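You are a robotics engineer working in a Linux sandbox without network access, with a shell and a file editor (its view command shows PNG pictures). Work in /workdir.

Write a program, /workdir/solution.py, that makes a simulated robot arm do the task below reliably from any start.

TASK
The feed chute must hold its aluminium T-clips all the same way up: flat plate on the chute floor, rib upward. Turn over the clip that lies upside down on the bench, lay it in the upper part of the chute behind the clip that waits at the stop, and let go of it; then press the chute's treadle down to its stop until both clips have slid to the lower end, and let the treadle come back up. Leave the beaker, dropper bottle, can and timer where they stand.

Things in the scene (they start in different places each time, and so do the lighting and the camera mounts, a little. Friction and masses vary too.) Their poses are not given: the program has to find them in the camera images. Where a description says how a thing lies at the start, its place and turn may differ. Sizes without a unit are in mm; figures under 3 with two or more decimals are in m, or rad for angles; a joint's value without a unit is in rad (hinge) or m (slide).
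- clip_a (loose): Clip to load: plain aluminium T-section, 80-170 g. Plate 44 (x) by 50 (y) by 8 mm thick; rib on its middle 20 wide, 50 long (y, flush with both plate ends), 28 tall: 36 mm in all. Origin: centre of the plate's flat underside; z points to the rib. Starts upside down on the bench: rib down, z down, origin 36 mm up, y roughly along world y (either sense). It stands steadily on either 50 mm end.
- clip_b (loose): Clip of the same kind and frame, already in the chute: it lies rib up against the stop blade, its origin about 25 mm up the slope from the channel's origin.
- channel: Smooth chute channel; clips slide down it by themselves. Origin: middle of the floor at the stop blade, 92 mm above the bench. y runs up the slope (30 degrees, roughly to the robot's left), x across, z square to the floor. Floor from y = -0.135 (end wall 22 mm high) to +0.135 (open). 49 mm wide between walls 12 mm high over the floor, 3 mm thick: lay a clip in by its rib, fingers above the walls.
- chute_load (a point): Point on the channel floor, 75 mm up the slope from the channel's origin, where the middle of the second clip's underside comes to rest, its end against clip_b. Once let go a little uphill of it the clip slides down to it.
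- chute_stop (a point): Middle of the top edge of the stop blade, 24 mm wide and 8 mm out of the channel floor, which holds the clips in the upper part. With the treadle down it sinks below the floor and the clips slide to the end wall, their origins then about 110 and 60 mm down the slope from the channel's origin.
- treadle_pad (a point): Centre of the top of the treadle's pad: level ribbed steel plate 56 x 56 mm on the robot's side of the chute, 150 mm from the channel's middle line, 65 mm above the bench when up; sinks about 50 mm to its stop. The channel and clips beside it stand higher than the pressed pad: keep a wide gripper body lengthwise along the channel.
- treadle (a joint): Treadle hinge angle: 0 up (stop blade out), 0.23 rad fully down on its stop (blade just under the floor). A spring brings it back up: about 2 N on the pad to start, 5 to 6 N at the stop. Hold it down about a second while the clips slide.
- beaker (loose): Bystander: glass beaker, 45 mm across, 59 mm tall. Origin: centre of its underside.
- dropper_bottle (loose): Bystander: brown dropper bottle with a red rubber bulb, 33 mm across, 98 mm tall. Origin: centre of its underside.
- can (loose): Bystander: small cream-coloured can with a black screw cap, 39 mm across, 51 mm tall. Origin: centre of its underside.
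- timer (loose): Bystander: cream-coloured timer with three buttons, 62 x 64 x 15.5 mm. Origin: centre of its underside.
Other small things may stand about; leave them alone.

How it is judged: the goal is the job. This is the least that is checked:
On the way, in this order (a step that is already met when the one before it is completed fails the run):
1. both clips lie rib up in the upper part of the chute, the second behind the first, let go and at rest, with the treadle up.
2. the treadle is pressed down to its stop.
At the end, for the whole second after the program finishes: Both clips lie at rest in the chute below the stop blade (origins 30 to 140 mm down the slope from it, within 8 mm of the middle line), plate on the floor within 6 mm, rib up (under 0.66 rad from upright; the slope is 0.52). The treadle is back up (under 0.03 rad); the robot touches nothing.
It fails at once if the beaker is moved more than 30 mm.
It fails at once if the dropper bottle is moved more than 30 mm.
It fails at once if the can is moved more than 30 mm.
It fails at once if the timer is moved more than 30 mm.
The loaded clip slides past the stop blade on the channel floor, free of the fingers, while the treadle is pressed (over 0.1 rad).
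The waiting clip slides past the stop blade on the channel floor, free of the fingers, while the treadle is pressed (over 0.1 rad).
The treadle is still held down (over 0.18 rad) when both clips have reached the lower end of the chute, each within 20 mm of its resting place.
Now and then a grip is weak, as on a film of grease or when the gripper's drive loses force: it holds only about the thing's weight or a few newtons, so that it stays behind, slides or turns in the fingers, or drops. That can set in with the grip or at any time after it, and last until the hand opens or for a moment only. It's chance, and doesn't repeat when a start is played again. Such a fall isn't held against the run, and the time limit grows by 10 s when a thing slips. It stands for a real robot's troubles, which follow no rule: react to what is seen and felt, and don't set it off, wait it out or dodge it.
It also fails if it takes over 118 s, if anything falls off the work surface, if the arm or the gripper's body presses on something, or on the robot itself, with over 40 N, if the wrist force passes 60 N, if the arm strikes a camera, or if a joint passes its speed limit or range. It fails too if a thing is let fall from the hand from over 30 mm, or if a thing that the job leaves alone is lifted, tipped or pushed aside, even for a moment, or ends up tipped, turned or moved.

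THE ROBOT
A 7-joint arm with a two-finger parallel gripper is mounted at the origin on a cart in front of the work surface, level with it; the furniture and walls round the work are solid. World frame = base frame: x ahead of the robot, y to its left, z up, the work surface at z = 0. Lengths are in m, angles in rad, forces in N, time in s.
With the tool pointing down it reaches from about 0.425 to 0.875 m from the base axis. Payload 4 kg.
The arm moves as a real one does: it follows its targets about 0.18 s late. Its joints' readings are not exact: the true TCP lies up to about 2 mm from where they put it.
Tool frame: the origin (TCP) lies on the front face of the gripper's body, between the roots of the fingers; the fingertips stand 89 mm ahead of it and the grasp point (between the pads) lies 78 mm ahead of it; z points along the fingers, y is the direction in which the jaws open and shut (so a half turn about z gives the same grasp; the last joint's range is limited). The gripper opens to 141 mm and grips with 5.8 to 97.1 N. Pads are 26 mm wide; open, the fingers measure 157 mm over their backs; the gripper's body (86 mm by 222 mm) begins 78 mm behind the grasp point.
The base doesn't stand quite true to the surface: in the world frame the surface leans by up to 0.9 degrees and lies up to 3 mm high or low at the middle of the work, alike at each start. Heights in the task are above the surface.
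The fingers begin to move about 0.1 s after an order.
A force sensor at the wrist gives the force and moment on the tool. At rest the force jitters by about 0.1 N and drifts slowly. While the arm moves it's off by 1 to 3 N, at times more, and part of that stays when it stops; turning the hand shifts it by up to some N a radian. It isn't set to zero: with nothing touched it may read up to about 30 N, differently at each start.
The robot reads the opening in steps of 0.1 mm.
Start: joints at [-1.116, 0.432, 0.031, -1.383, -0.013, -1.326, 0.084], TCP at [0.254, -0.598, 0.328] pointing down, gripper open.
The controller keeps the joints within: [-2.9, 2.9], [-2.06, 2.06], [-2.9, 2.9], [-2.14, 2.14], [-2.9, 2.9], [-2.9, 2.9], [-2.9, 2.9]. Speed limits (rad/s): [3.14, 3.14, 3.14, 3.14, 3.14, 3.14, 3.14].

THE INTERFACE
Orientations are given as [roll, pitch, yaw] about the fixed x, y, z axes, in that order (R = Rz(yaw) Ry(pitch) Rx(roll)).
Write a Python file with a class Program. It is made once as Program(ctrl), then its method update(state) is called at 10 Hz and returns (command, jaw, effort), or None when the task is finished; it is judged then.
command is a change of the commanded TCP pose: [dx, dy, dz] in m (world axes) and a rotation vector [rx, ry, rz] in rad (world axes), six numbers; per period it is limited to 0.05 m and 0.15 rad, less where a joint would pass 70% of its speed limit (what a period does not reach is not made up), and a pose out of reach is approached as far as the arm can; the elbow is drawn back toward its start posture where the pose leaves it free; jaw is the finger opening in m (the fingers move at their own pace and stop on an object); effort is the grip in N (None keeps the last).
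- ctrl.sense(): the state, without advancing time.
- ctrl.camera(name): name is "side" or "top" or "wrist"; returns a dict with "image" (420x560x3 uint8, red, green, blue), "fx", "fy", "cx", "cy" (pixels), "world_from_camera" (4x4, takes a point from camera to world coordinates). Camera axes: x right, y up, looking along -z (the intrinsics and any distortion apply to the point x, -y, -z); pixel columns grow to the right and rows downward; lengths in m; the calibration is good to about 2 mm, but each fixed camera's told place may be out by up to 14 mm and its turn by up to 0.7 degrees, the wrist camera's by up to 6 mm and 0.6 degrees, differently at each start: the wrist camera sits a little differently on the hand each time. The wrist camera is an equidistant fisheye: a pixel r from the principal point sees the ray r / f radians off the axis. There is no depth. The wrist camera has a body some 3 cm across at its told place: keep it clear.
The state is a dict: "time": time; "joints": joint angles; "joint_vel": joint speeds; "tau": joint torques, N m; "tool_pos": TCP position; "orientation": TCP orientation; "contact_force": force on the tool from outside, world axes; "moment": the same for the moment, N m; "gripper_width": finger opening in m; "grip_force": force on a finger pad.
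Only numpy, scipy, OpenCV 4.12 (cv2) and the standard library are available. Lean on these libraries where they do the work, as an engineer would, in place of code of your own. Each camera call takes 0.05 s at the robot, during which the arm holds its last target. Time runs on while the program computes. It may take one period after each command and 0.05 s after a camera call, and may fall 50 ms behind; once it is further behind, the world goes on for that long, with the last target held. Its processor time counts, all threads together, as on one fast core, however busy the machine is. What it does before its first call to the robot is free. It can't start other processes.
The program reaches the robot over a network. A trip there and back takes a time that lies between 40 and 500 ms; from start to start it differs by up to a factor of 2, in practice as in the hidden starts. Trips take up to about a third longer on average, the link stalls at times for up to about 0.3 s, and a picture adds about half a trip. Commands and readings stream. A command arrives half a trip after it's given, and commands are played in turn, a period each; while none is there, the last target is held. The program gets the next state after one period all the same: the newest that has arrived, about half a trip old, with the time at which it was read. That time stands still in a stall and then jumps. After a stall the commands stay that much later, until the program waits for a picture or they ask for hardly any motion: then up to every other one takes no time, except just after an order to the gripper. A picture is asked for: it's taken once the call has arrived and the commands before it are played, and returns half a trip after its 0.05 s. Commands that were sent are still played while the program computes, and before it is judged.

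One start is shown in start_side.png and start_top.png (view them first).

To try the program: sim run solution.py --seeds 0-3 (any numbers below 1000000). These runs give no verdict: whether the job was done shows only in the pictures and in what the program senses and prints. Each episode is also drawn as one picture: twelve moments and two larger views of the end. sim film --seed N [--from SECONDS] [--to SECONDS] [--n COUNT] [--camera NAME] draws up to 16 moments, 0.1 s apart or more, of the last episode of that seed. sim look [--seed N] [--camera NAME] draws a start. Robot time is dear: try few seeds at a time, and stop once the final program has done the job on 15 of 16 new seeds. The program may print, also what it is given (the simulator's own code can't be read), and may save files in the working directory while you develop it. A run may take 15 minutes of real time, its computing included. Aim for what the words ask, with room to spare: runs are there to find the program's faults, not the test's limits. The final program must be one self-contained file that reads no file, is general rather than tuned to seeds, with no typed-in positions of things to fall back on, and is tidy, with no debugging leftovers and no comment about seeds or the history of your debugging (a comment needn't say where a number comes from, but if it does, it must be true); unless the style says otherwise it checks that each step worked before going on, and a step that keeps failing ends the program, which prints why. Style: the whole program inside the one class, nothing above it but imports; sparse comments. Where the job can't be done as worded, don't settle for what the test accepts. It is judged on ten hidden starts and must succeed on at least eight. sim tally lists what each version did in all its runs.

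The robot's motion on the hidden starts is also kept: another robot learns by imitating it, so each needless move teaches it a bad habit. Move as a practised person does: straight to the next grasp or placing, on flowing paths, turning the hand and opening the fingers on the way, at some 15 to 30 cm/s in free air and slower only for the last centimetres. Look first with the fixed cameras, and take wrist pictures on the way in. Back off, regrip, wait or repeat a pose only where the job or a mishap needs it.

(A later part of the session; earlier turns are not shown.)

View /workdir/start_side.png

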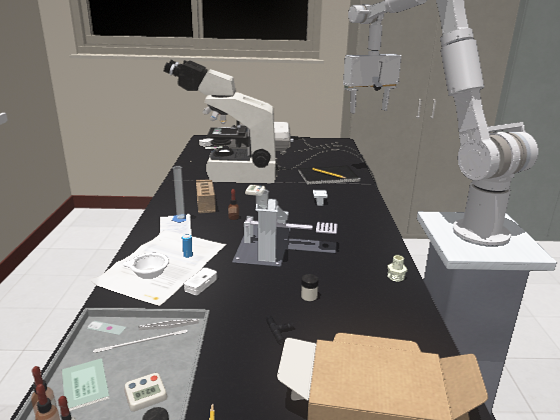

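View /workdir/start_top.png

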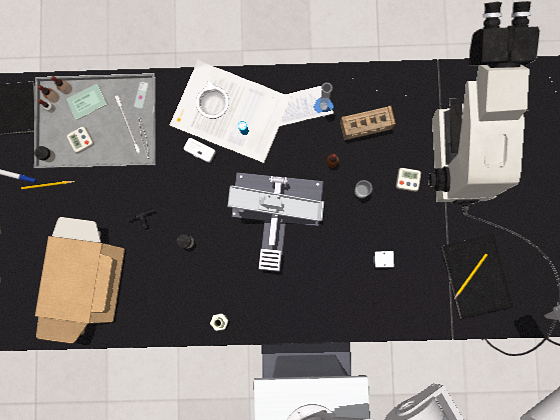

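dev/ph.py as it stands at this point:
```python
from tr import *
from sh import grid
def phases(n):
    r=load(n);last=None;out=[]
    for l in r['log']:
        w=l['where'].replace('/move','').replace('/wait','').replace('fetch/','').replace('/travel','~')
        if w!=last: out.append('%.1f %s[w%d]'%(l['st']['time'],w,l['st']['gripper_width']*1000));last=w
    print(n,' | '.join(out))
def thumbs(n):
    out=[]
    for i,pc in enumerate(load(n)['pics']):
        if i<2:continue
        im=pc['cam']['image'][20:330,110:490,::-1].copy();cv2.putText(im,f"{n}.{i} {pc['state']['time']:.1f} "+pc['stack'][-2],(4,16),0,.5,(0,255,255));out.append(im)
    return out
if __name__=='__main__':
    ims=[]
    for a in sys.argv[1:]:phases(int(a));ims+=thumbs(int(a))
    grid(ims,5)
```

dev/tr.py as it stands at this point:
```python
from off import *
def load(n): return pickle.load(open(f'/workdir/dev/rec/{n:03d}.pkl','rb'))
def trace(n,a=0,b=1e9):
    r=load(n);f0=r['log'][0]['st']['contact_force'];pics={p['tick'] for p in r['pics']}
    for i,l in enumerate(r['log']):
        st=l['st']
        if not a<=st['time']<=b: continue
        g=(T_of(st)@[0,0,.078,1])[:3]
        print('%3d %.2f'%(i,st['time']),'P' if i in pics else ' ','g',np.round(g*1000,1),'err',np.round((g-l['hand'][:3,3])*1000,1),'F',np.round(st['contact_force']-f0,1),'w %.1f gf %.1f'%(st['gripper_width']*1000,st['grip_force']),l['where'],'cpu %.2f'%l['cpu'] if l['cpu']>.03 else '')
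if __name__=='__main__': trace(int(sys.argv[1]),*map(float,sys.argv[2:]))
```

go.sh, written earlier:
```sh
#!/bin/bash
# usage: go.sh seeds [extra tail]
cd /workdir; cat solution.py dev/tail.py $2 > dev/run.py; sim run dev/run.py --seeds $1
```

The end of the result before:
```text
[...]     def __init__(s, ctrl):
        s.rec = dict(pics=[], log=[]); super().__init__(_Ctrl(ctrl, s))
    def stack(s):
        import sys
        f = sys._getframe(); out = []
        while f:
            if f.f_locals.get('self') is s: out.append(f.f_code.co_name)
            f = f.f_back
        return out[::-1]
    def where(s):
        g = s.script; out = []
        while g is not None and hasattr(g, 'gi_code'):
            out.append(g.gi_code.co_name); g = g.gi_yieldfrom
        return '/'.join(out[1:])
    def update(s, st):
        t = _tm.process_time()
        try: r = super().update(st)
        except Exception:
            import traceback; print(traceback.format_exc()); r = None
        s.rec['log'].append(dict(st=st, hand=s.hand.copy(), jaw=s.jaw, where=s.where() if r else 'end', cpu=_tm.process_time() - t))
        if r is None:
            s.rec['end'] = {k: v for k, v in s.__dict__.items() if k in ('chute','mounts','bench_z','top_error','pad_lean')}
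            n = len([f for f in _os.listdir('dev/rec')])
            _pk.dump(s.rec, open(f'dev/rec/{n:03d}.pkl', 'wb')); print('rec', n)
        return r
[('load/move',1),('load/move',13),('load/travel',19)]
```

```bash
cd /workdir && export OMP_NUM_THREADS=1 && rm -rf dev/slots; mkdir dev/slots; echo "[('load/travel',19)]" > dev/faults.txt; dev/go.sh 13 dev/fault.py; cd dev; python3 sm.py 16
```

```text
seed 13: ran (85.74 s, 3.43 s of it while the program computed)
  peaks (forces smoothed over 0.04 s; joint_speed as a share of its limit): {'wrist_N': 31.81, 'joint_speed': 0.6}
  printed:
    fault load/travel 19
    The clip has turned in the fingers; setting it down for a new grip.
    drop at 21.8 [0.578 0.143 0.212]
    Recovering: the clip is not seen in the fingers
    Recovering: the hand ran into something
    Done: both clips lie at the lower end and the treadle is up.
    rec 16
seed 13 drawn, picture: /workdir/pics/film_19_13.png
1 run
== rec 16 T 83.9 mount [-1.72 -0.11 -1.26 -0.14  0.36  0.06] top [-15.2  -7.8] bz 2.2 lean 0.0 chute [632.5 119.5  -1. ] [ 0.26 -0.51]
   qmin [-1.12  0.01 -0.41 -2.08 -0.79 -1.56 -2.01] qmax [ 1.46  0.76  0.53 -1.26  1.21 -0.59  2.72] maxcpu [1.86 2.93 4.32]
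   closed t 5.5 w 43.8 err [ 0.   0.6 -0.1] dF [0.4 0.4 0.4]
   released set_down t 10.6 err [0.6 1.5 0.3] Fz [-1.4 -1.6 -1.1 -1.2 -1.1 -0.5  1.2  0.1  0.   0.1]
   closed t 13.5 w 43.8 err [ 0.   0.7 -0.2] dF [-0.1 -0.1  0.7]
   released set_down t 17.0 err [-0.3 -0.  -0.1] Fz [-1.7 -1.9 -1.9 -1.5 -2.1 -2.1 -1.7 -0.1  0.1 -0.7]
   closed t 19.9 w 19.9 err [ 0.3  2.  -0.1] dF [ 0.3 -0.4  0.9]
   released search t 23.7 err [-0.4  0.  -0.4] Fz [ 0.1 -0.3 -0.1  0.1 -0.  -0.  -0.1 -0.2 -0.1 -0.4]
   released search t 35.7 err [-1.2 -0.1 -0.4] Fz [-0.4  0.8  0.4  0.   0.2  0.1 -0.2 -0.1 -0.1 -1.1]
   closed t 41.6 w 49.9 err [-0.2 -0.7 -0.4] dF [ 0.1 -0.2  3. ]
   released set_down t 44.3 err [-0.5  0.3 -0.4] Fz [-1.6 -1.7 -1.3 -1.7 -1.6  1.5 -0.   0.1 -0.4 -0.5]
   closed t 48.0 w 49.9 err [-0.2  0.  -0.2] dF [-0.3 -0.4  1.9]
   released set_down t 53.3 err [-0.3 -0.  -0.5] Fz [-1.3 -1.  -0.9 -1.3 -1.9  4.9 -0.1 -0.2 -0.2 -0.9]
   closed t 58.5 w 43.8 err [-0.4 -0.  -0.2] dF [-0.5 -0.3  1. ]
   released set_down t 62.5 err [ 1.  -0.   1.4] Fz [-1.6 -1.3 -1.6 -1.9  7.8 19.7 24.8  0.4 -0.3 -0.1]
   closed t 65.0 w 43.8 err [-0.9 -0.3 -0.9] dF [ 0.5 -1.2 -0.3]
   released set_down t 69.5 err [ 1.1 -0.  -0. ] Fz [-1.6 -2.   3.8 10.7 11.3 10.4  4.3 -0.1  0.2 -1.2]
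   closed t 72.4 w 19.9 err [-0.6  0.1 -0.3] dF [-0.5  0.3  0.2]
   released load t 77.0 err [-0.2 -1.1  0.8] Fz [-1.5 -1.8 -1.3 -1.7 -1.8  1.1  2.5 -0.1 -0.2  0.1]
   press ticks creep 7 Fmax 23.0 ticks>8N 14
```

View /workdir/pics/film_19_13.png

```bash
cd /workdir/dev && export OMP_NUM_THREADS=1; python3 ph.py 16; python3 tr.py 16 29 38; cd ..; sim tally | tail -2
```

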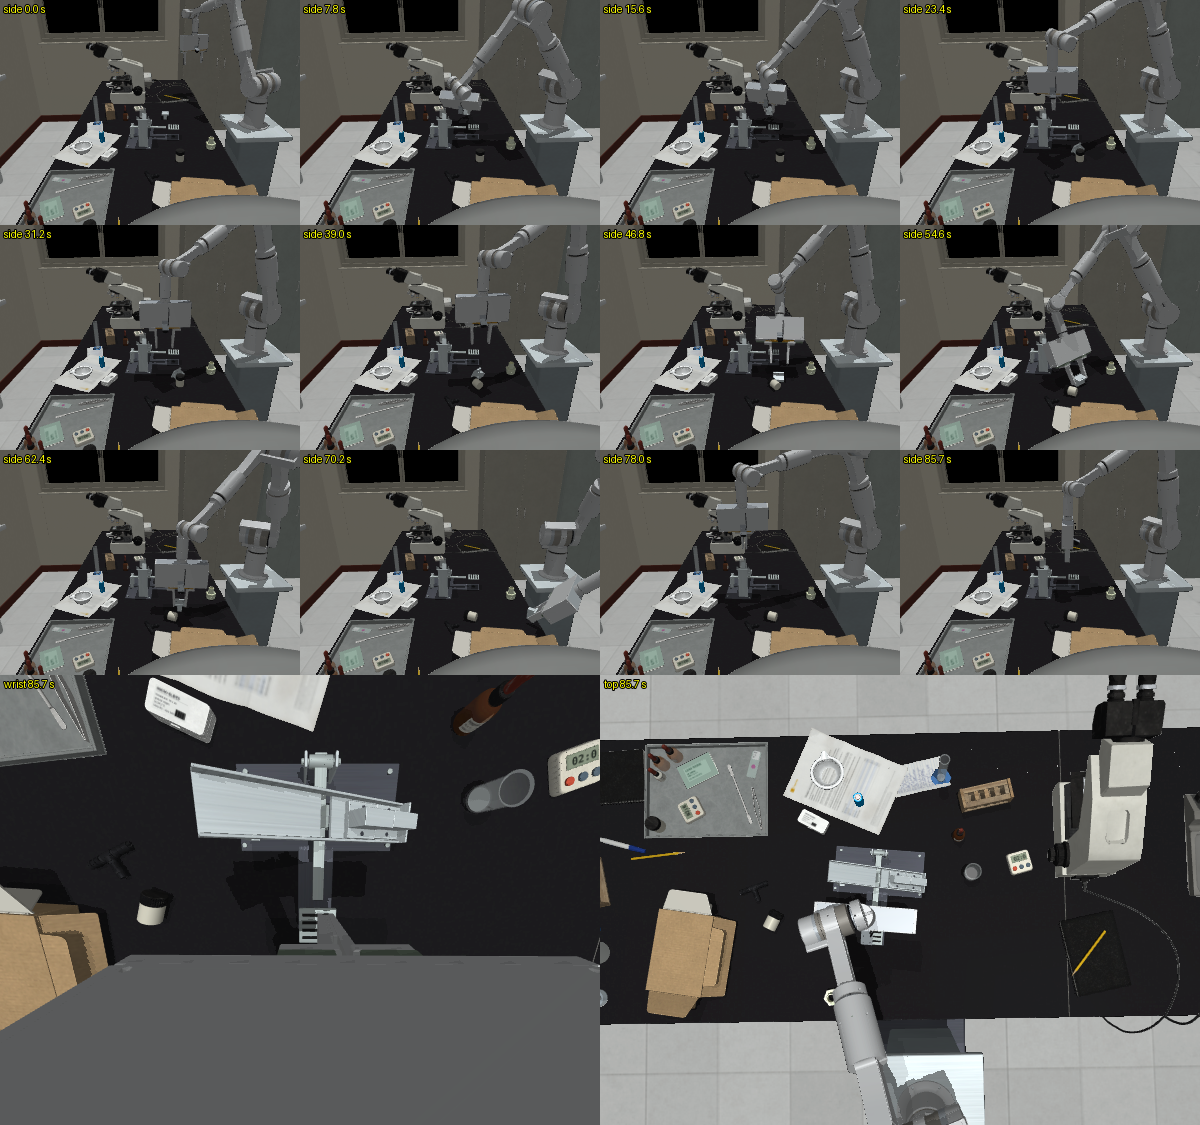

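```text
16 0.0 reach_for~[w140] | 3.4 reach_for[w66] | 5.0 close[w66] | 5.5 set_down~[w43] | 7.6 set_down[w41] | 10.5 set_down/release[w41] | 10.7 reach_for~[w41] | 11.7 reach_for[w66] | 13.2 close[w66] | 13.8 set_down~[w43] | 15.8 set_down[w43] | 16.9 set_down/release[w43] | 17.1 fetch[w43] | 19.2 close[w66] | 20.0 load~[w19] | 22.4 search[w25] | 23.6 search/release[w0] | 23.7 search~[w0] | 31.8 reach_for~[w66] | 33.9 reach_for[w66] | 35.0 search[w66] | 35.7 search/release[w66] | 35.8 search~[w66] | 37.2 reach_for~[w66] | 39.8 reach_for[w66] | 41.2 close[w66] | 41.7 set_down~[w49] | 43.1 set_down[w49] | 44.2 set_down/release[w49] | 44.5 reach_for~[w49] | 46.1 reach_for[w66] | 47.6 close[w66] | 48.1 set_down~[w49] | 52.0 set_down[w49] | 53.2 set_down/release[w49] | 53.4 reach_for~[w49] | 56.5 reach_for[w66] | 58.1 close[w66] | 58.6 set_down~[w43] | 61.3 set_down[w43] | 62.4 set_down/release[w43] | 62.6 fetch[w43] | 64.4 close[w66] | 65.1 set_down~[w43] | 68.2 set_down[w43] | 69.4 set_down/release[w43] | 69.6 fetch[w43] | 71.7 close[w66] | 72.5 load~[w19] | 74.7 load[w19] | 76.9 load/release[w19] | 77.1 load~[w19] | 79.6 work_treadle/press[w0] | 83.9 end[w0]
248 29.23   g [ 506.1 -138.3  150.3] err [-0.9 -7.3 -8.7] F [ 0.2  0.3 -0. ] w 66.0 gf 0.0 search/travel/move 
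249 29.35   g [ 506.1 -138.1  149.9] err [ -2.3 -20.8 -13.6] F [ 0.2 -0.  -0.3] w 66.0 gf 0.0 search/travel/move 
250 29.48   g [ 506.6 -136.6  149.8] err [ -3.8 -38.7 -16.8] F [ 0.1 -0.  -0.1] w 66.0 gf 0.0 search/travel/move 
251 29.53   g [ 506.7 -135.4  149.8] err [ -6.2 -62.5 -18.9] F [ 0.4 -0.2 -0.1] w 66.0 gf 0.0 search/travel/move 
252 29.68   g [ 504.3 -135.3  152.7] err [-11.3 -89.7 -17. ] F [-0.2 -0.5 -0.7] w 66.0 gf 0.0 search/travel/move 
253 29.77   g [ 503.1 -129.5  157.9] err [ -15.2 -111.2  -12.1] F [-0.7 -2.3  1.2] w 66.0 gf 0.0 search/travel/move 
254 29.88   g [ 507.5 -107.2  162.6] err [ -13.6 -116.3   -7.1] F [ 0.4 -0.3  0.1] w 66.0 gf 0.0 search/travel/move 
255 29.96   g [512.  -86.4 165.7] err [ -11.8 -122.8   -3.4] F [ 0.6 -0.1  1.1] w 66.0 gf 0.0 search/travel/move 
256 30.07   g [516.5 -57.9 168.6] err [ -10.1 -121.6    0.4] F [-0.5  0.   0.2] w 66.0 gf 0.0 search/travel/move 
257 30.17   g [519.5 -31.4 169.7] err [  -9.9 -122.4    2.7] F [-0.  -0.1 -0.1] w 66.0 gf 0.0 search/travel/move 
258 30.26   g [521.1  -6.5 169.5] err [ -11.  -124.7    3.8] F [ 0.9  0.2 -0.3] w 66.0 gf 0.0 search/travel/move 
259 30.35   g [521.7  18.4 169.3] err [ -13.2 -127.2    5.2] F [ 0.1 -0.1 -0.7] w 66.0 gf 0.0 search/travel/move 
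260 30.46   g [523.6  47.7 169.4] err [ -14.  -125.2    6.8] F [ 0.1 -0.5 -0.4] w 66.0 gf 0.0 search/travel/move 
261 30.57   g [526.4  77.1 168.6] err [ -13.9 -123.     7.5] F [0.5 0.5 0. ] w 66.0 gf 0.0 search/travel/move 
262 30.68   g [529.2 106.6 167.4] err [ -13.8 -120.8    7.8] F [ 0.1 -0.2 -0.1] w 66.0 gf 0.0 search/travel/move 
263 30.73   g [530.6 120.2 166.7] err [ -15.3 -134.5    8.7] F [ 0.7 -0.2  0.3] w 66.0 gf 0.0 search/travel/move 
264 30.85   g [533.8 154.  164.9] err [ -14.8 -127.9    8.4] F [-0.  -0.3 -0.6] w 66.0 gf 0.0 search/travel/move 
265 30.98   g [536.9 186.5 163.2] err [ -14.4 -122.2    8.2] F [-0.  -0.1 -0.2] w 66.0 gf 0.0 search/travel/move 
266 31.05   g [538.8 206.6 162.1] err [ -14.8 -125.5    8.4] F [-0.2 -0.2 -0. ] w 66.0 gf 0.0 search/travel/move 
267 31.18   g [542.1 240.5 160.2] err [ -13.5 -111.6    7.7] F [-0.2  0.  -0.6] w 66.0 gf 0.0 search/travel/move 
268 31.24   g [543.9 258.6 159.3] err [ -13.4 -109.8    7.6] F [ 0.   0.3 -0.4] w 66.0 gf 0.0 search/travel/move 
269 31.33   g [546.2 283.4 157.9] err [-12.3 -97.7   6.9] F [0.4 1.1 0.1] w 66.0 gf 0.0 search/travel/move 
270 31.46   g [549.5 315.7 156.1] err [-10.  -74.7   5.6] F [ 0.1  0.6 -0.2] w 66.0 gf 0.0 search/travel/move 
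271 31.57   g [552.6 342.3 154.6] err [ -7.4 -53.7   4.5] F [ 0.1  0.1 -0.3] w 66.0 gf 0.0 search/travel/move 
272 31.67   g [554.  359.3 153.6] err [ -6.2 -38.9   3.6] F [ 0.3  0.1 -0. ] w 66.0 gf 0.0 search/travel/move 
273 31.77 P g [555.9 374.7 152.3] err [ -2.6 -22.    3. ] F [ 0.7  0.6 -0.4] w 66.0 gf 0.0 fetch/reach_for/travel/move cpu 1.86
274 32.62   g [559.9 398.1 149.6] err [6.6 5.3 2.1] F [ 0.4  0.2 -0.1] w 66.0 gf 0.0 fetch/reach_for/travel/move 
275 32.72   g [559.9 398.2 149.6] err [15.1 11.8  5.2] F [0.4 0.1 0.2] w 66.0 gf 0.0 fetch/reach_for/travel/move 
276 32.83   g [559.9 398.2 149.6] err [27.  20.9  9.5] F [ 0.5  0.1 -0. ] w 66.0 gf 0.0 fetch/reach_for/travel/move 
277 32.92   g [559.9 397.9 149.4] err [42.2 32.2 14.8] F [1.1 0.6 1.5] w 66.0 gf 0.0 fetch/reach_for/travel/move 
278 33.05   g [554.9 394.3 145.5] err [54.2 41.5 17.1] F [0.4 0.7 0.3] w 66.0 gf 0.0 fetch/reach_for/travel/move 
279 33.15   g [548.1 388.6 143. ] err [62.2 47.3 20.6] F [0.8 1.  0.3] w 66.0 gf 0.0 fetch/reach_for/travel/move 
280 33.24   g [538.9 381.5 139.8] err [65.1 50.6 23.4] F [0.8 0.4 0.1] w 66.0 gf 0.0 fetch/reach_for/travel/move 
281 33.34   g [525.8 371.7 135.2] err [61.7 49.7 25.1] F [ 0.5  0.2 -0.6] w 66.0 gf 0.0 fetch/reach_for/travel/move 
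282 33.45   g [509.4 359.2 129.5] err [52.1 44.9 26. ] F [-0.5 -0.3 -0. ] w 66.0 gf 0.0 fetch/reach_for/travel/move 
283 33.53   g [496.8 349.4 124.8] err [42.8 40.9 27.9] F [ 1.   0.  -0.1] w 66.0 gf 0.0 fetch/reach_for/travel/move 
284 33.63   g [482.6 337.8 119.1] err [28.7 32.4 27.3] F [ 0.1 -0.2 -1. ] w 66.0 gf 0.0 fetch/reach_for/travel/move 
285 33.74   g [470.7 327.4 112.8] err [16.2 22.9 23.2] F [ 0.5 -0.3 -0.2] w 66.0 gf 0.0 fetch/reach_for/travel/move 
286 33.85 P g [461.6 318.4 106. ] err [ 5.7 15.3 19.4] F [-0.2 -0.4  0.7] w 66.0 gf 0.0 fetch/reach_for/move cpu 0.10
287 34.25   g [454.6 304.6  90.7] err [-5.1  4.9 11.6] F [0.1 0.2 0.1] w 66.0 gf 0.0 fetch/reach_for/move 
288 34.35   g [454.6 304.4  90.2] err [-9.6  9.  20.9] F [ 0.1  0.1 -0. ] w 66.0 gf 0.0 fetch/reach_for/move 
289 34.44   g [454.6 304.4  90. ] err [-13.1  12.6  29.8] F [-0.2  0.3  0.2] w 66.0 gf 0.0 fetch/reach_for/move 
290 34.54   g [455.9 303.9  88.6] err [-14.9  15.3  36.5] F [-0.2  0.6  1.1] w 66.0 gf 0.0 fetch/reach_for/move 
291 34.66   g [458.6 301.1  82. ] err [-14.9  15.4  36.9] F [-0.2  0.3  0.3] w 66.0 gf 0.0 fetch/reach_for/move 
292 34.74   g [461.  298.8  75. ] err [-14.7  15.4  36.1] F [-0.3  0.2  0.1] w 66.0 gf 0.0 fetch/reach_for/move 
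293 34.83   g [463.9 295.7  67.5] err [-13.7  14.3  33.6] F [ 0.1 -0.4 -0.2] w 66.0 gf 0.0 fetch/reach_for/move 
294 34.93   g [473.6 288.8  62.9] err [ 0.  0. -0.] F [ 0.2 -4.7 33. ] w 65.9 gf 15.7 fetch/reach_for/move 
295 35.05   g [475.3 281.   50.3] err [  1.7  -7.8 -12.6] F [-1.3 -5.4  1.8] w 66.0 gf 0.0 search/wait 
296 35.13   g [473.6 285.9  43.4] err [  0.   -2.9 -19.6] F [ 0.2  0.5 -0.2] w 66.0 gf 0.5 search/wait 
297 35.23   g [475.7 285.   38. ] err [  2.1  -3.7 -24.9] F [ 0.2  0.7 -2. ] w 66.0 gf 0.0 search/wait 
298 35.35   g [475.1 278.2  44.6] err [  1.6 -10.5 -18.3] F [ 0.8 -1.6 -0.4] w 66.0 gf 0.0 search/wait 
299 35.46   g [473.  284.2  54.9] err [-0.5 -4.5 -8. ] F [ 0.1 -0.1  0.8] w 66.0 gf 0.0 search/wait 
300 35.54   g [471.2 292.4  58.6] err [-2.4  3.6 -4.3] F [-2.   4.6  0.4] w 66.0 gf 0.0 search/wait 
301 35.66   g [471.6 291.   60.8] err [-2.   2.2 -2.1] F [ 0.1 -0.4  0. ] w 66.0 gf 0.0 search/release/wait 
302 35.74   g [471.4 289.8  61.5] err [-2.1  1.  -1.5] F [ 0.2 -0.1  0.2] w 66.0 gf 0.0 search/release/wait 
303 35.84   g [471.7 289.   62. ] err [-1.9  0.2 -5.3] F [ 0.3 -0.1  0.1] w 66.0 gf 0.0 search/travel/move 
304 35.96   g [472.3 288.7  62.5] err [ -1.2  -0.  -14. ] F [ 0.2 -0.1 -0.2] w 66.0 gf 0.0 search/travel/move 
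305 36.04   g [472.6 288.6  62.8] err [ -1.    0.  -28.3] F [ 0.3 -0.2 -0.1] w 66.0 gf 0.0 search/travel/move 
306 36.14   g [472.9 288.6  63.2] err [ -0.8   0.4 -47.6] F [ 0.3 -0.3 -0.1] w 66.0 gf 0.0 search/travel/move 
307 36.24   g [473.  288.7  64.4] err [ -1.    1.5 -70.8] F [-0.1  0.1 -1.1] w 66.0 gf 0.0 search/travel/move 
308 36.31   g [472.7 288.5  67.5] err [ -1.4   2.5 -85.8] F [-0.   0.4 -0.3] w 66.0 gf 0.0 search/travel/move 
309 36.31   g [472.7 288.5  67.5] err [ -1.7   3.6 -97.9] F [-0.   0.4 -0.3] w 66.0 gf 0.0 search/travel/move 
310 36.56   g [473.8 288.6  98. ] err [ -0.9   4.8 -76.5] F [ 0.3 -0.3  1.3] w 66.0 gf 0.0 search/travel/move 
311 36.64   g [474.3 288.9 106.3] err [ -0.6   5.9 -76. ] F [ 0.3  0.4 -0.9] w 66.0 gf 0.0 search/travel/move 
312 36.76   g [473.4 287.7 122.5] err [ -1.6   5.4 -66.1] F [-0.2  0.1 -0.5] w 66.0 gf 0.0 search/travel/move 
313 36.84   g [473.6 286.8 137.3] err [ -1.5   5.  -56.2] F [ 0.2  0.7 -0.4] w 66.0 gf 0.0 search/travel/move 
314 36.91   g [474.  286.2 148.2] err [ -1.2   4.9 -48.9] F [ 0.6  0.1 -0.4] w 66.0 gf 0.0 search/travel/move 
315 37.05   g [474.2 284.7 165.9] err [ -1.1   3.6 -33.3] F [-0.1  0.4  0.2] w 66.0 gf 0.0 search/travel/move 
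316 37.15   g [474.3 283.7 175.2] err [ -1.    2.7 -24.8] F [ 0.6  0.  -0.2] w 66.0 gf 0.0 search/travel/move 
317 37.25 P g [474.3 282.8 182.8] err [ -0.5   1.3 -15.8] F [-0.1  0.4  0.3] w 66.0 gf 0.0 fetch/reach_for/travel/move cpu 2.93
version 8, dev/run.py: 1 runs, on seeds 13; peak wrist force 32 N, highest fall 114 mm, largest shift of a thing to be left alone 96 mm
The program as it stands hasn't run.
```

```bash
cd /workdir/dev && export OMP_NUM_THREADS=1; cat u.py | head -60; cat vw.py; cat fc.py; cat dry.py
```

View /workdir/dev/t.png

```text
import numpy as np, pickle, cv2
from scipy.spatial.transform import Rotation as Rot
np.set_printoptions(precision=4,suppress=True,linewidth=160)
def T_of(st):
    T=np.eye(4);T[:3,:3]=Rot.from_euler('xyz',st['orientation']).as_matrix();T[:3,3]=st['tool_pos'];return T
def ray(c,uv,fish=False):
    x=(uv[0]-c['cx'])/c['fx'];y=(uv[1]-c['cy'])/c['fy']
    if fish:
        r=np.hypot(x,y);d=np.array([x*np.sin(r)/r,-y*np.sin(r)/r,-np.cos(r)])
    else:d=np.array([x,-y,-1])
    T=c['world_from_camera'];return T[:3,3],T[:3,:3]@d
def onz(c,uv,z,fish=False):
    o,d=ray(c,uv,fish);return o+d*(z-o[2])/d[2]
from cmp import *
from sh import grid
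def held_view(n,i,k=3,box=(200,420,150,330)):
    r=load(n);p,v=replay(r,i);im=cv2.resize(v.rgb[...,::-1],None,fx=k,fy=k,interpolation=cv2.INTER_CUBIC);o=p.surroundings(v)
    dots(p,v,im,p.put(v.hand@p.held,p.clip),o,k,(255,80,0))
    try:p.inspect_grip(v);dots(p,v,im,p.put(v.hand@p.held,p.clip),o,k)
    except p.Mishap as e:print(e)
    im=im[box[2]*k:box[3]*k,box[0]*k:box[1]*k].copy();cv2.putText(im,f"{n}.{i}",(4,16),0,.55,(0,255,255));return im
if __name__=='__main__':grid([held_view(*map(int,a.split('.'))) for a in sys.argv[1:]],3)
from cmp import *
from sh import grid
def full(n,i):
    r=load(n);p=Program(Fake(r['pics'][0]['cam']['image']))
    cams=iter(r['pics'][:2]);p.ctrl=type('C',(),dict(camera=lambda s,n:next(cams)['cam'],sense=lambda s:r['pics'][1]['state']))();p.survey();m=p.mounts
    pc=r['pics'][i];p.__dict__.update(pc['before']);p.mounts=m;p.ctrl=type('C',(),dict(camera=lambda s,n:pc['cam'],sense=lambda s:pc['state']))();return p,p.look('wrist')
if __name__=='__main__':
  ims=[]
  for a in sys.argv[1:]:
    p,v=full(*map(int,a.split('.')));cs=p.clip_score;out=[]
    def spy(view,pose,o):
        s=cs(view,pose,o);out.append((s,p.agreement(view,p.put(pose,p.clip),o),pose,o));return s
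    p.clip_score=spy;t=time.process_time();c=p.find_clip(v,p.rests,np.radians(np.arange(0,360,15)));print(a,c is not None,'%.2f'%(time.process_time()-t),[(round(float(s),2),round(float(g),2),round(float(T[2,2]),1),np.round(T[:2,3],2).tolist()) for s,g,T,o in sorted(out,key=lambda x:-x[0])[:5]])
    im=cv2.resize(v.rgb[...,::-1],None,fx=5,fy=5,interpolation=cv2.INTER_CUBIC)
    if out:
        s,g,T,o=max(out,key=lambda x:x[0]);dots(p,v,im,p.put(T,p.clip),o,5);q=np.clip((p.project(v,T[:3,3])*5).astype(int),250,[2550,1850]);ims.append(im[q[1]-250:q[1]+250,q[0]-250:q[0]+250])
  grid(ims,4)
from off import *
class Dry(Program):
    def look(s,n): return super().look(n) if s.chute is None else None
    def inspect_clip(s,v,c): return c
    def inspect_grip(s,v): return False
    def inspect_chute(s,v): pass
    def clips_at(s,v,p): return True
    def treadle_is_up(s,v): return True
    def close(s,c,g): s.w=g.width; s.used.append([i for i,x in enumerate(s.grasps) if x is g][0]); yield from super().close(c,g)
def dry(seed):
    p=Dry(Fake(cv2.imread(f'/workdir/dev/top_{seed}.png')[...,::-1].copy()));p.used=[];p.w=0;st=dict(d0['state']);H=[];room=[];cpu=0
    while True:
        t=time.process_time();r=p.update(st) if 0 else None
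        p.state=st
        try: next(p.script)
        except StopIteration: msg='';break
        except p.Failure as e: msg=str(e);break
        if H:cpu=max(cpu,time.process_time()-t)
        T=p.hand@p.pads_to_tcp;H.append(p.hand);g=p.script;w=[]
        while g is not None and hasattr(g,'gi_code'):w.append(g.gi_code.co_name);g=g.gi_yieldfrom
        if 'load' not in w and 'press' not in w: room.append(p.clearance(p.hand[None],None if p.held is not None else .066)[0])
        st=dict(st,tool_pos=T[:3,3],orientation=Rot.from_matrix(T[:3,:3]).as_euler('xyz'),gripper_width=max(p.jaw,p.w),grip_force=20,contact_force=np.array([0,0,12.*('press'==w[-1] and p.hand[2,3]<.03)]))
    if not H: print(seed,msg);return
    e,b,r=p.wrist_and_elbow(np.array(H))
    print(seed,'grasps',p.used,'site yaw %4d'%(yaw(p.site)-yaw(p.chute)),'T %.1f'%(len(H)/10),'elbow %.2f bend %.2f..%.2f roll %.2f..%.2f'%(e.max(),b.min(),b.max(),r.min(),r.max()),'droll %.2f'%abs(np.diff(r)).max(),'room %.3f'%min(room),'lean %.2f'%p.pad_lean,'cpu %.2f'%cpu,msg)
if __name__=='__main__':
    for s in range(int(sys.argv[1]),int(sys.argv[2])):dry(s)
```

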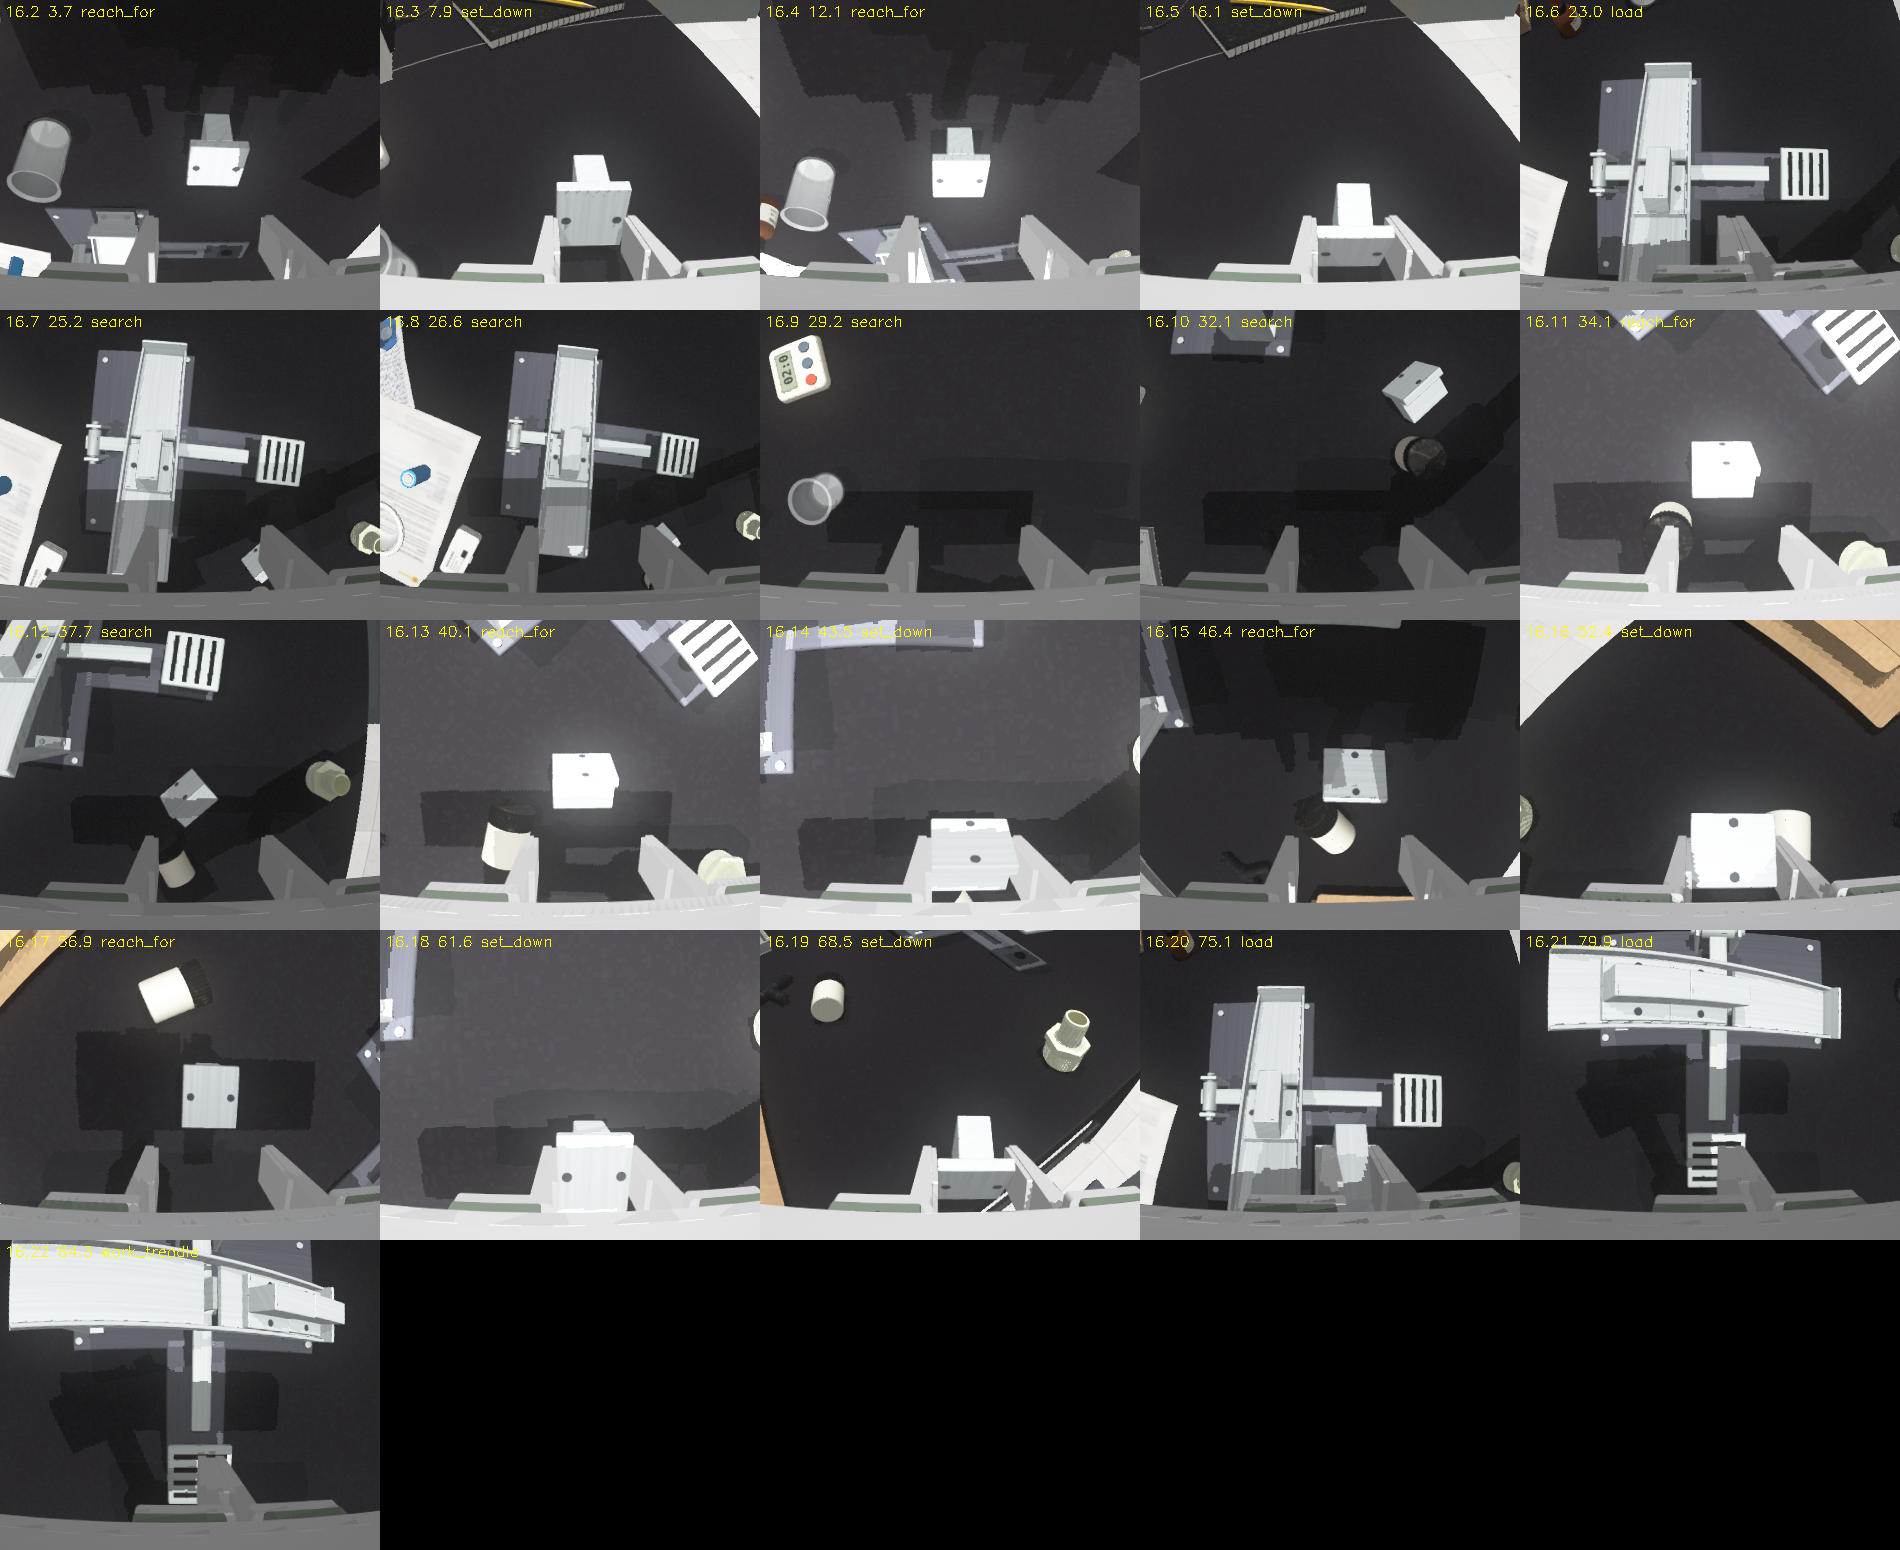

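```bash
cd /workdir/dev && export OMP_NUM_THREADS=1; cat off.py | head -40; cat > mp.py <<'EOF'
from off import *
from sh import grid
def mp(seed,k=3,box=(110,470,90,350)):
    p=Program(Fake(cv2.imread(f'/workdir/dev/top_{seed}.png')[...,::-1].copy()));p.survey()
    im=cv2.resize(np.clip(255*(p.top.rgb[...,::-1]/255.)**.55,0,255).astype(np.uint8),None,fx=k,fy=k,interpolation=cv2.INTER_NEAREST)
    for d,c in zip(p.distances[:3],[(0,255,255),(0,0,255),(255,0,255)]):
        m=cv2.resize((d==0).astype(np.uint8),None,fx=k,fy=k,interpolation=cv2.INTER_NEAREST)
        cv2.drawContours(im,cv2.findContours(m,cv2.RETR_LIST,cv2.CHAIN_APPROX_SIMPLE)[0],-1,c,1)
    im=im[box[2]*k:box[3]*k,box[0]*k:box[1]*k].copy();cv2.putText(im,str(seed),(4,16),0,.6,(0,255,0));return im
if __name__=='__main__':grid([mp(int(a)) for a in sys.argv[1:]],2)
EOF
python3 mp.py 13 0 1 2; cat sh.py
```

```text
import sys;sys.path.insert(0,'/workdir');sys.path.insert(0,'/workdir/dev')
from u import *
import time,os
from solution import Program
d0=pickle.load(open('/workdir/dev/p0.pkl','rb'))
class Fake:
    def __init__(s,img=None): s.img=img
    def sense(s): return d0['state']
    def camera(s,n):
        c=dict(d0[n])
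        if n=='top' and s.img is not None:c['image']=s.img
        return c
def yaw(T): return np.degrees(np.arctan2(T[1,0],T[0,0]))
def dots(p,v,im,solid,others,k,col=(0,0,255)):
    for q in p.outline(v,solid,others)[1]: cv2.circle(im,tuple(np.round((q*k+(k-1)/2)*16).astype(int)),14,col,-1,cv2.LINE_AA,4)
def plan(seed,draw=None):
    p=Program(Fake(cv2.imread(f'/workdir/dev/top_{seed}.png')[...,::-1].copy()));p.state=d0['state']
    t=time.process_time();clip=p.survey();t1=time.process_time()
    c,g=p.choose_grasp(clip);t2=time.process_time()
    p.hand=c@g.pose;room=p.clearance(p.hand[None],g.opening)[0];p.held=np.linalg.inv(g.pose);p.held_width=.044
    site=p.choose_site(g,next(o for o in p.grasps if o.starts_from==g.leads_to));t3=time.process_time()
    gi=[i for i,x in enumerate(p.grasps) if x is g][0]
    print(seed,'chute',p.chute[:2,3],round(yaw(p.chute),1),'ag %.2f'%p.agreement(p.top,p.put(p.chute,p.chute_parts),p.nothing),'clip',clip[:2,3],round(yaw(clip),1),'%.2f'%p.clip_score(p.top,clip,p.nothing),'g',gi,round(yaw(c)),'room %.3f'%room,'site',site[:2,3]-clip[:2,3],round(yaw(site)),p.clearance(site@np.array([g.pose,p.grasps[0].pose]),.066),'pad',p.reachable(np.array([p.on_pad(.24,0)])),'t %.2f %.2f %.2f'%(t1-t,t2-t1,t3-t2))
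    im=p.top.rgb[...,::-1].copy()
    for m,col in zip(p.distances,[(0,255,0),(255,0,255),(255,0,0)]): im[m<=0]=im[m<=0]//2+np.array(col)//2
    for h,col in ((c@g.pose,(0,0,255)),(site@g.pose,(0,255,255)),(site@p.grasps[0].pose,(255,255,0))):
        for q in p.project(p.top,p.put(h,p.hull[:,:3])*[1,1,0]): cv2.circle(im,tuple(np.round(q).astype(int)),0,col,-1)
    return im
if __name__=='__main__':
    a,b=int(sys.argv[1]),int(sys.argv[2]);im=[plan(s) for s in range(a,b)]
    cv2.imwrite('/workdir/dev/m.png',np.vstack([np.hstack(im[i*3:i*3+3]) for i in range(min(4,len(im)//3))]))
from tr import *
def sheet(n,k=2,box=(110,450,40,330)):
    r=load(n);ims=[];pics=r['pics'];p=Program(Fake())
    for i,pc in enumerate(pics):
        if pc['name']!='wrist' or i<2: continue
        after=pics[i+1]['before'] if i+1<len(pics) else {**pc['before'],**r['end']}
        p.ctrl=type('C',(),dict(camera=lambda s,n:pc['cam'],sense=lambda s:pc['state']))();p.mounts=after['mounts'];v=p.look('wrist')
        im=cv2.resize(v.rgb[...,::-1],None,fx=k,fy=k,interpolation=cv2.INTER_CUBIC);G=p.gripper_in(v)
        ch=p.put(after['chute'],p.chute_parts);dots(p,v,im,ch,G,k)
        dots(p,v,im,G[:5],G[5:],k,(0,200,0))
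        if pc['before'].get('held') is not None: dots(p,v,im,p.put(v.hand@pc['before']['held'],p.clip),G,k,(255,80,0))
        im=im[box[2]*k:box[3]*k,box[0]*k:box[1]*k].copy();cv2.putText(im,f"{n}.{i} {pc['state']['time']:.1f} "+pc["stack"][-2],(4,16),0,.55,(0,255,255));ims.append(im)
    return ims
def grid(ims,c,fn='/workdir/dev/t.png'):
    ims=ims+[np.zeros_like(ims[0])]*(-len(ims)%c);cv2.imwrite(fn,np.vstack([np.hstack(ims[i:i+c]) for i in range(0,len(ims),c)]))
if __name__=='__main__': grid(sum([sheet(int(a)) for a in sys.argv[1:]],[]),3)
```

View /workdir/dev/t.png

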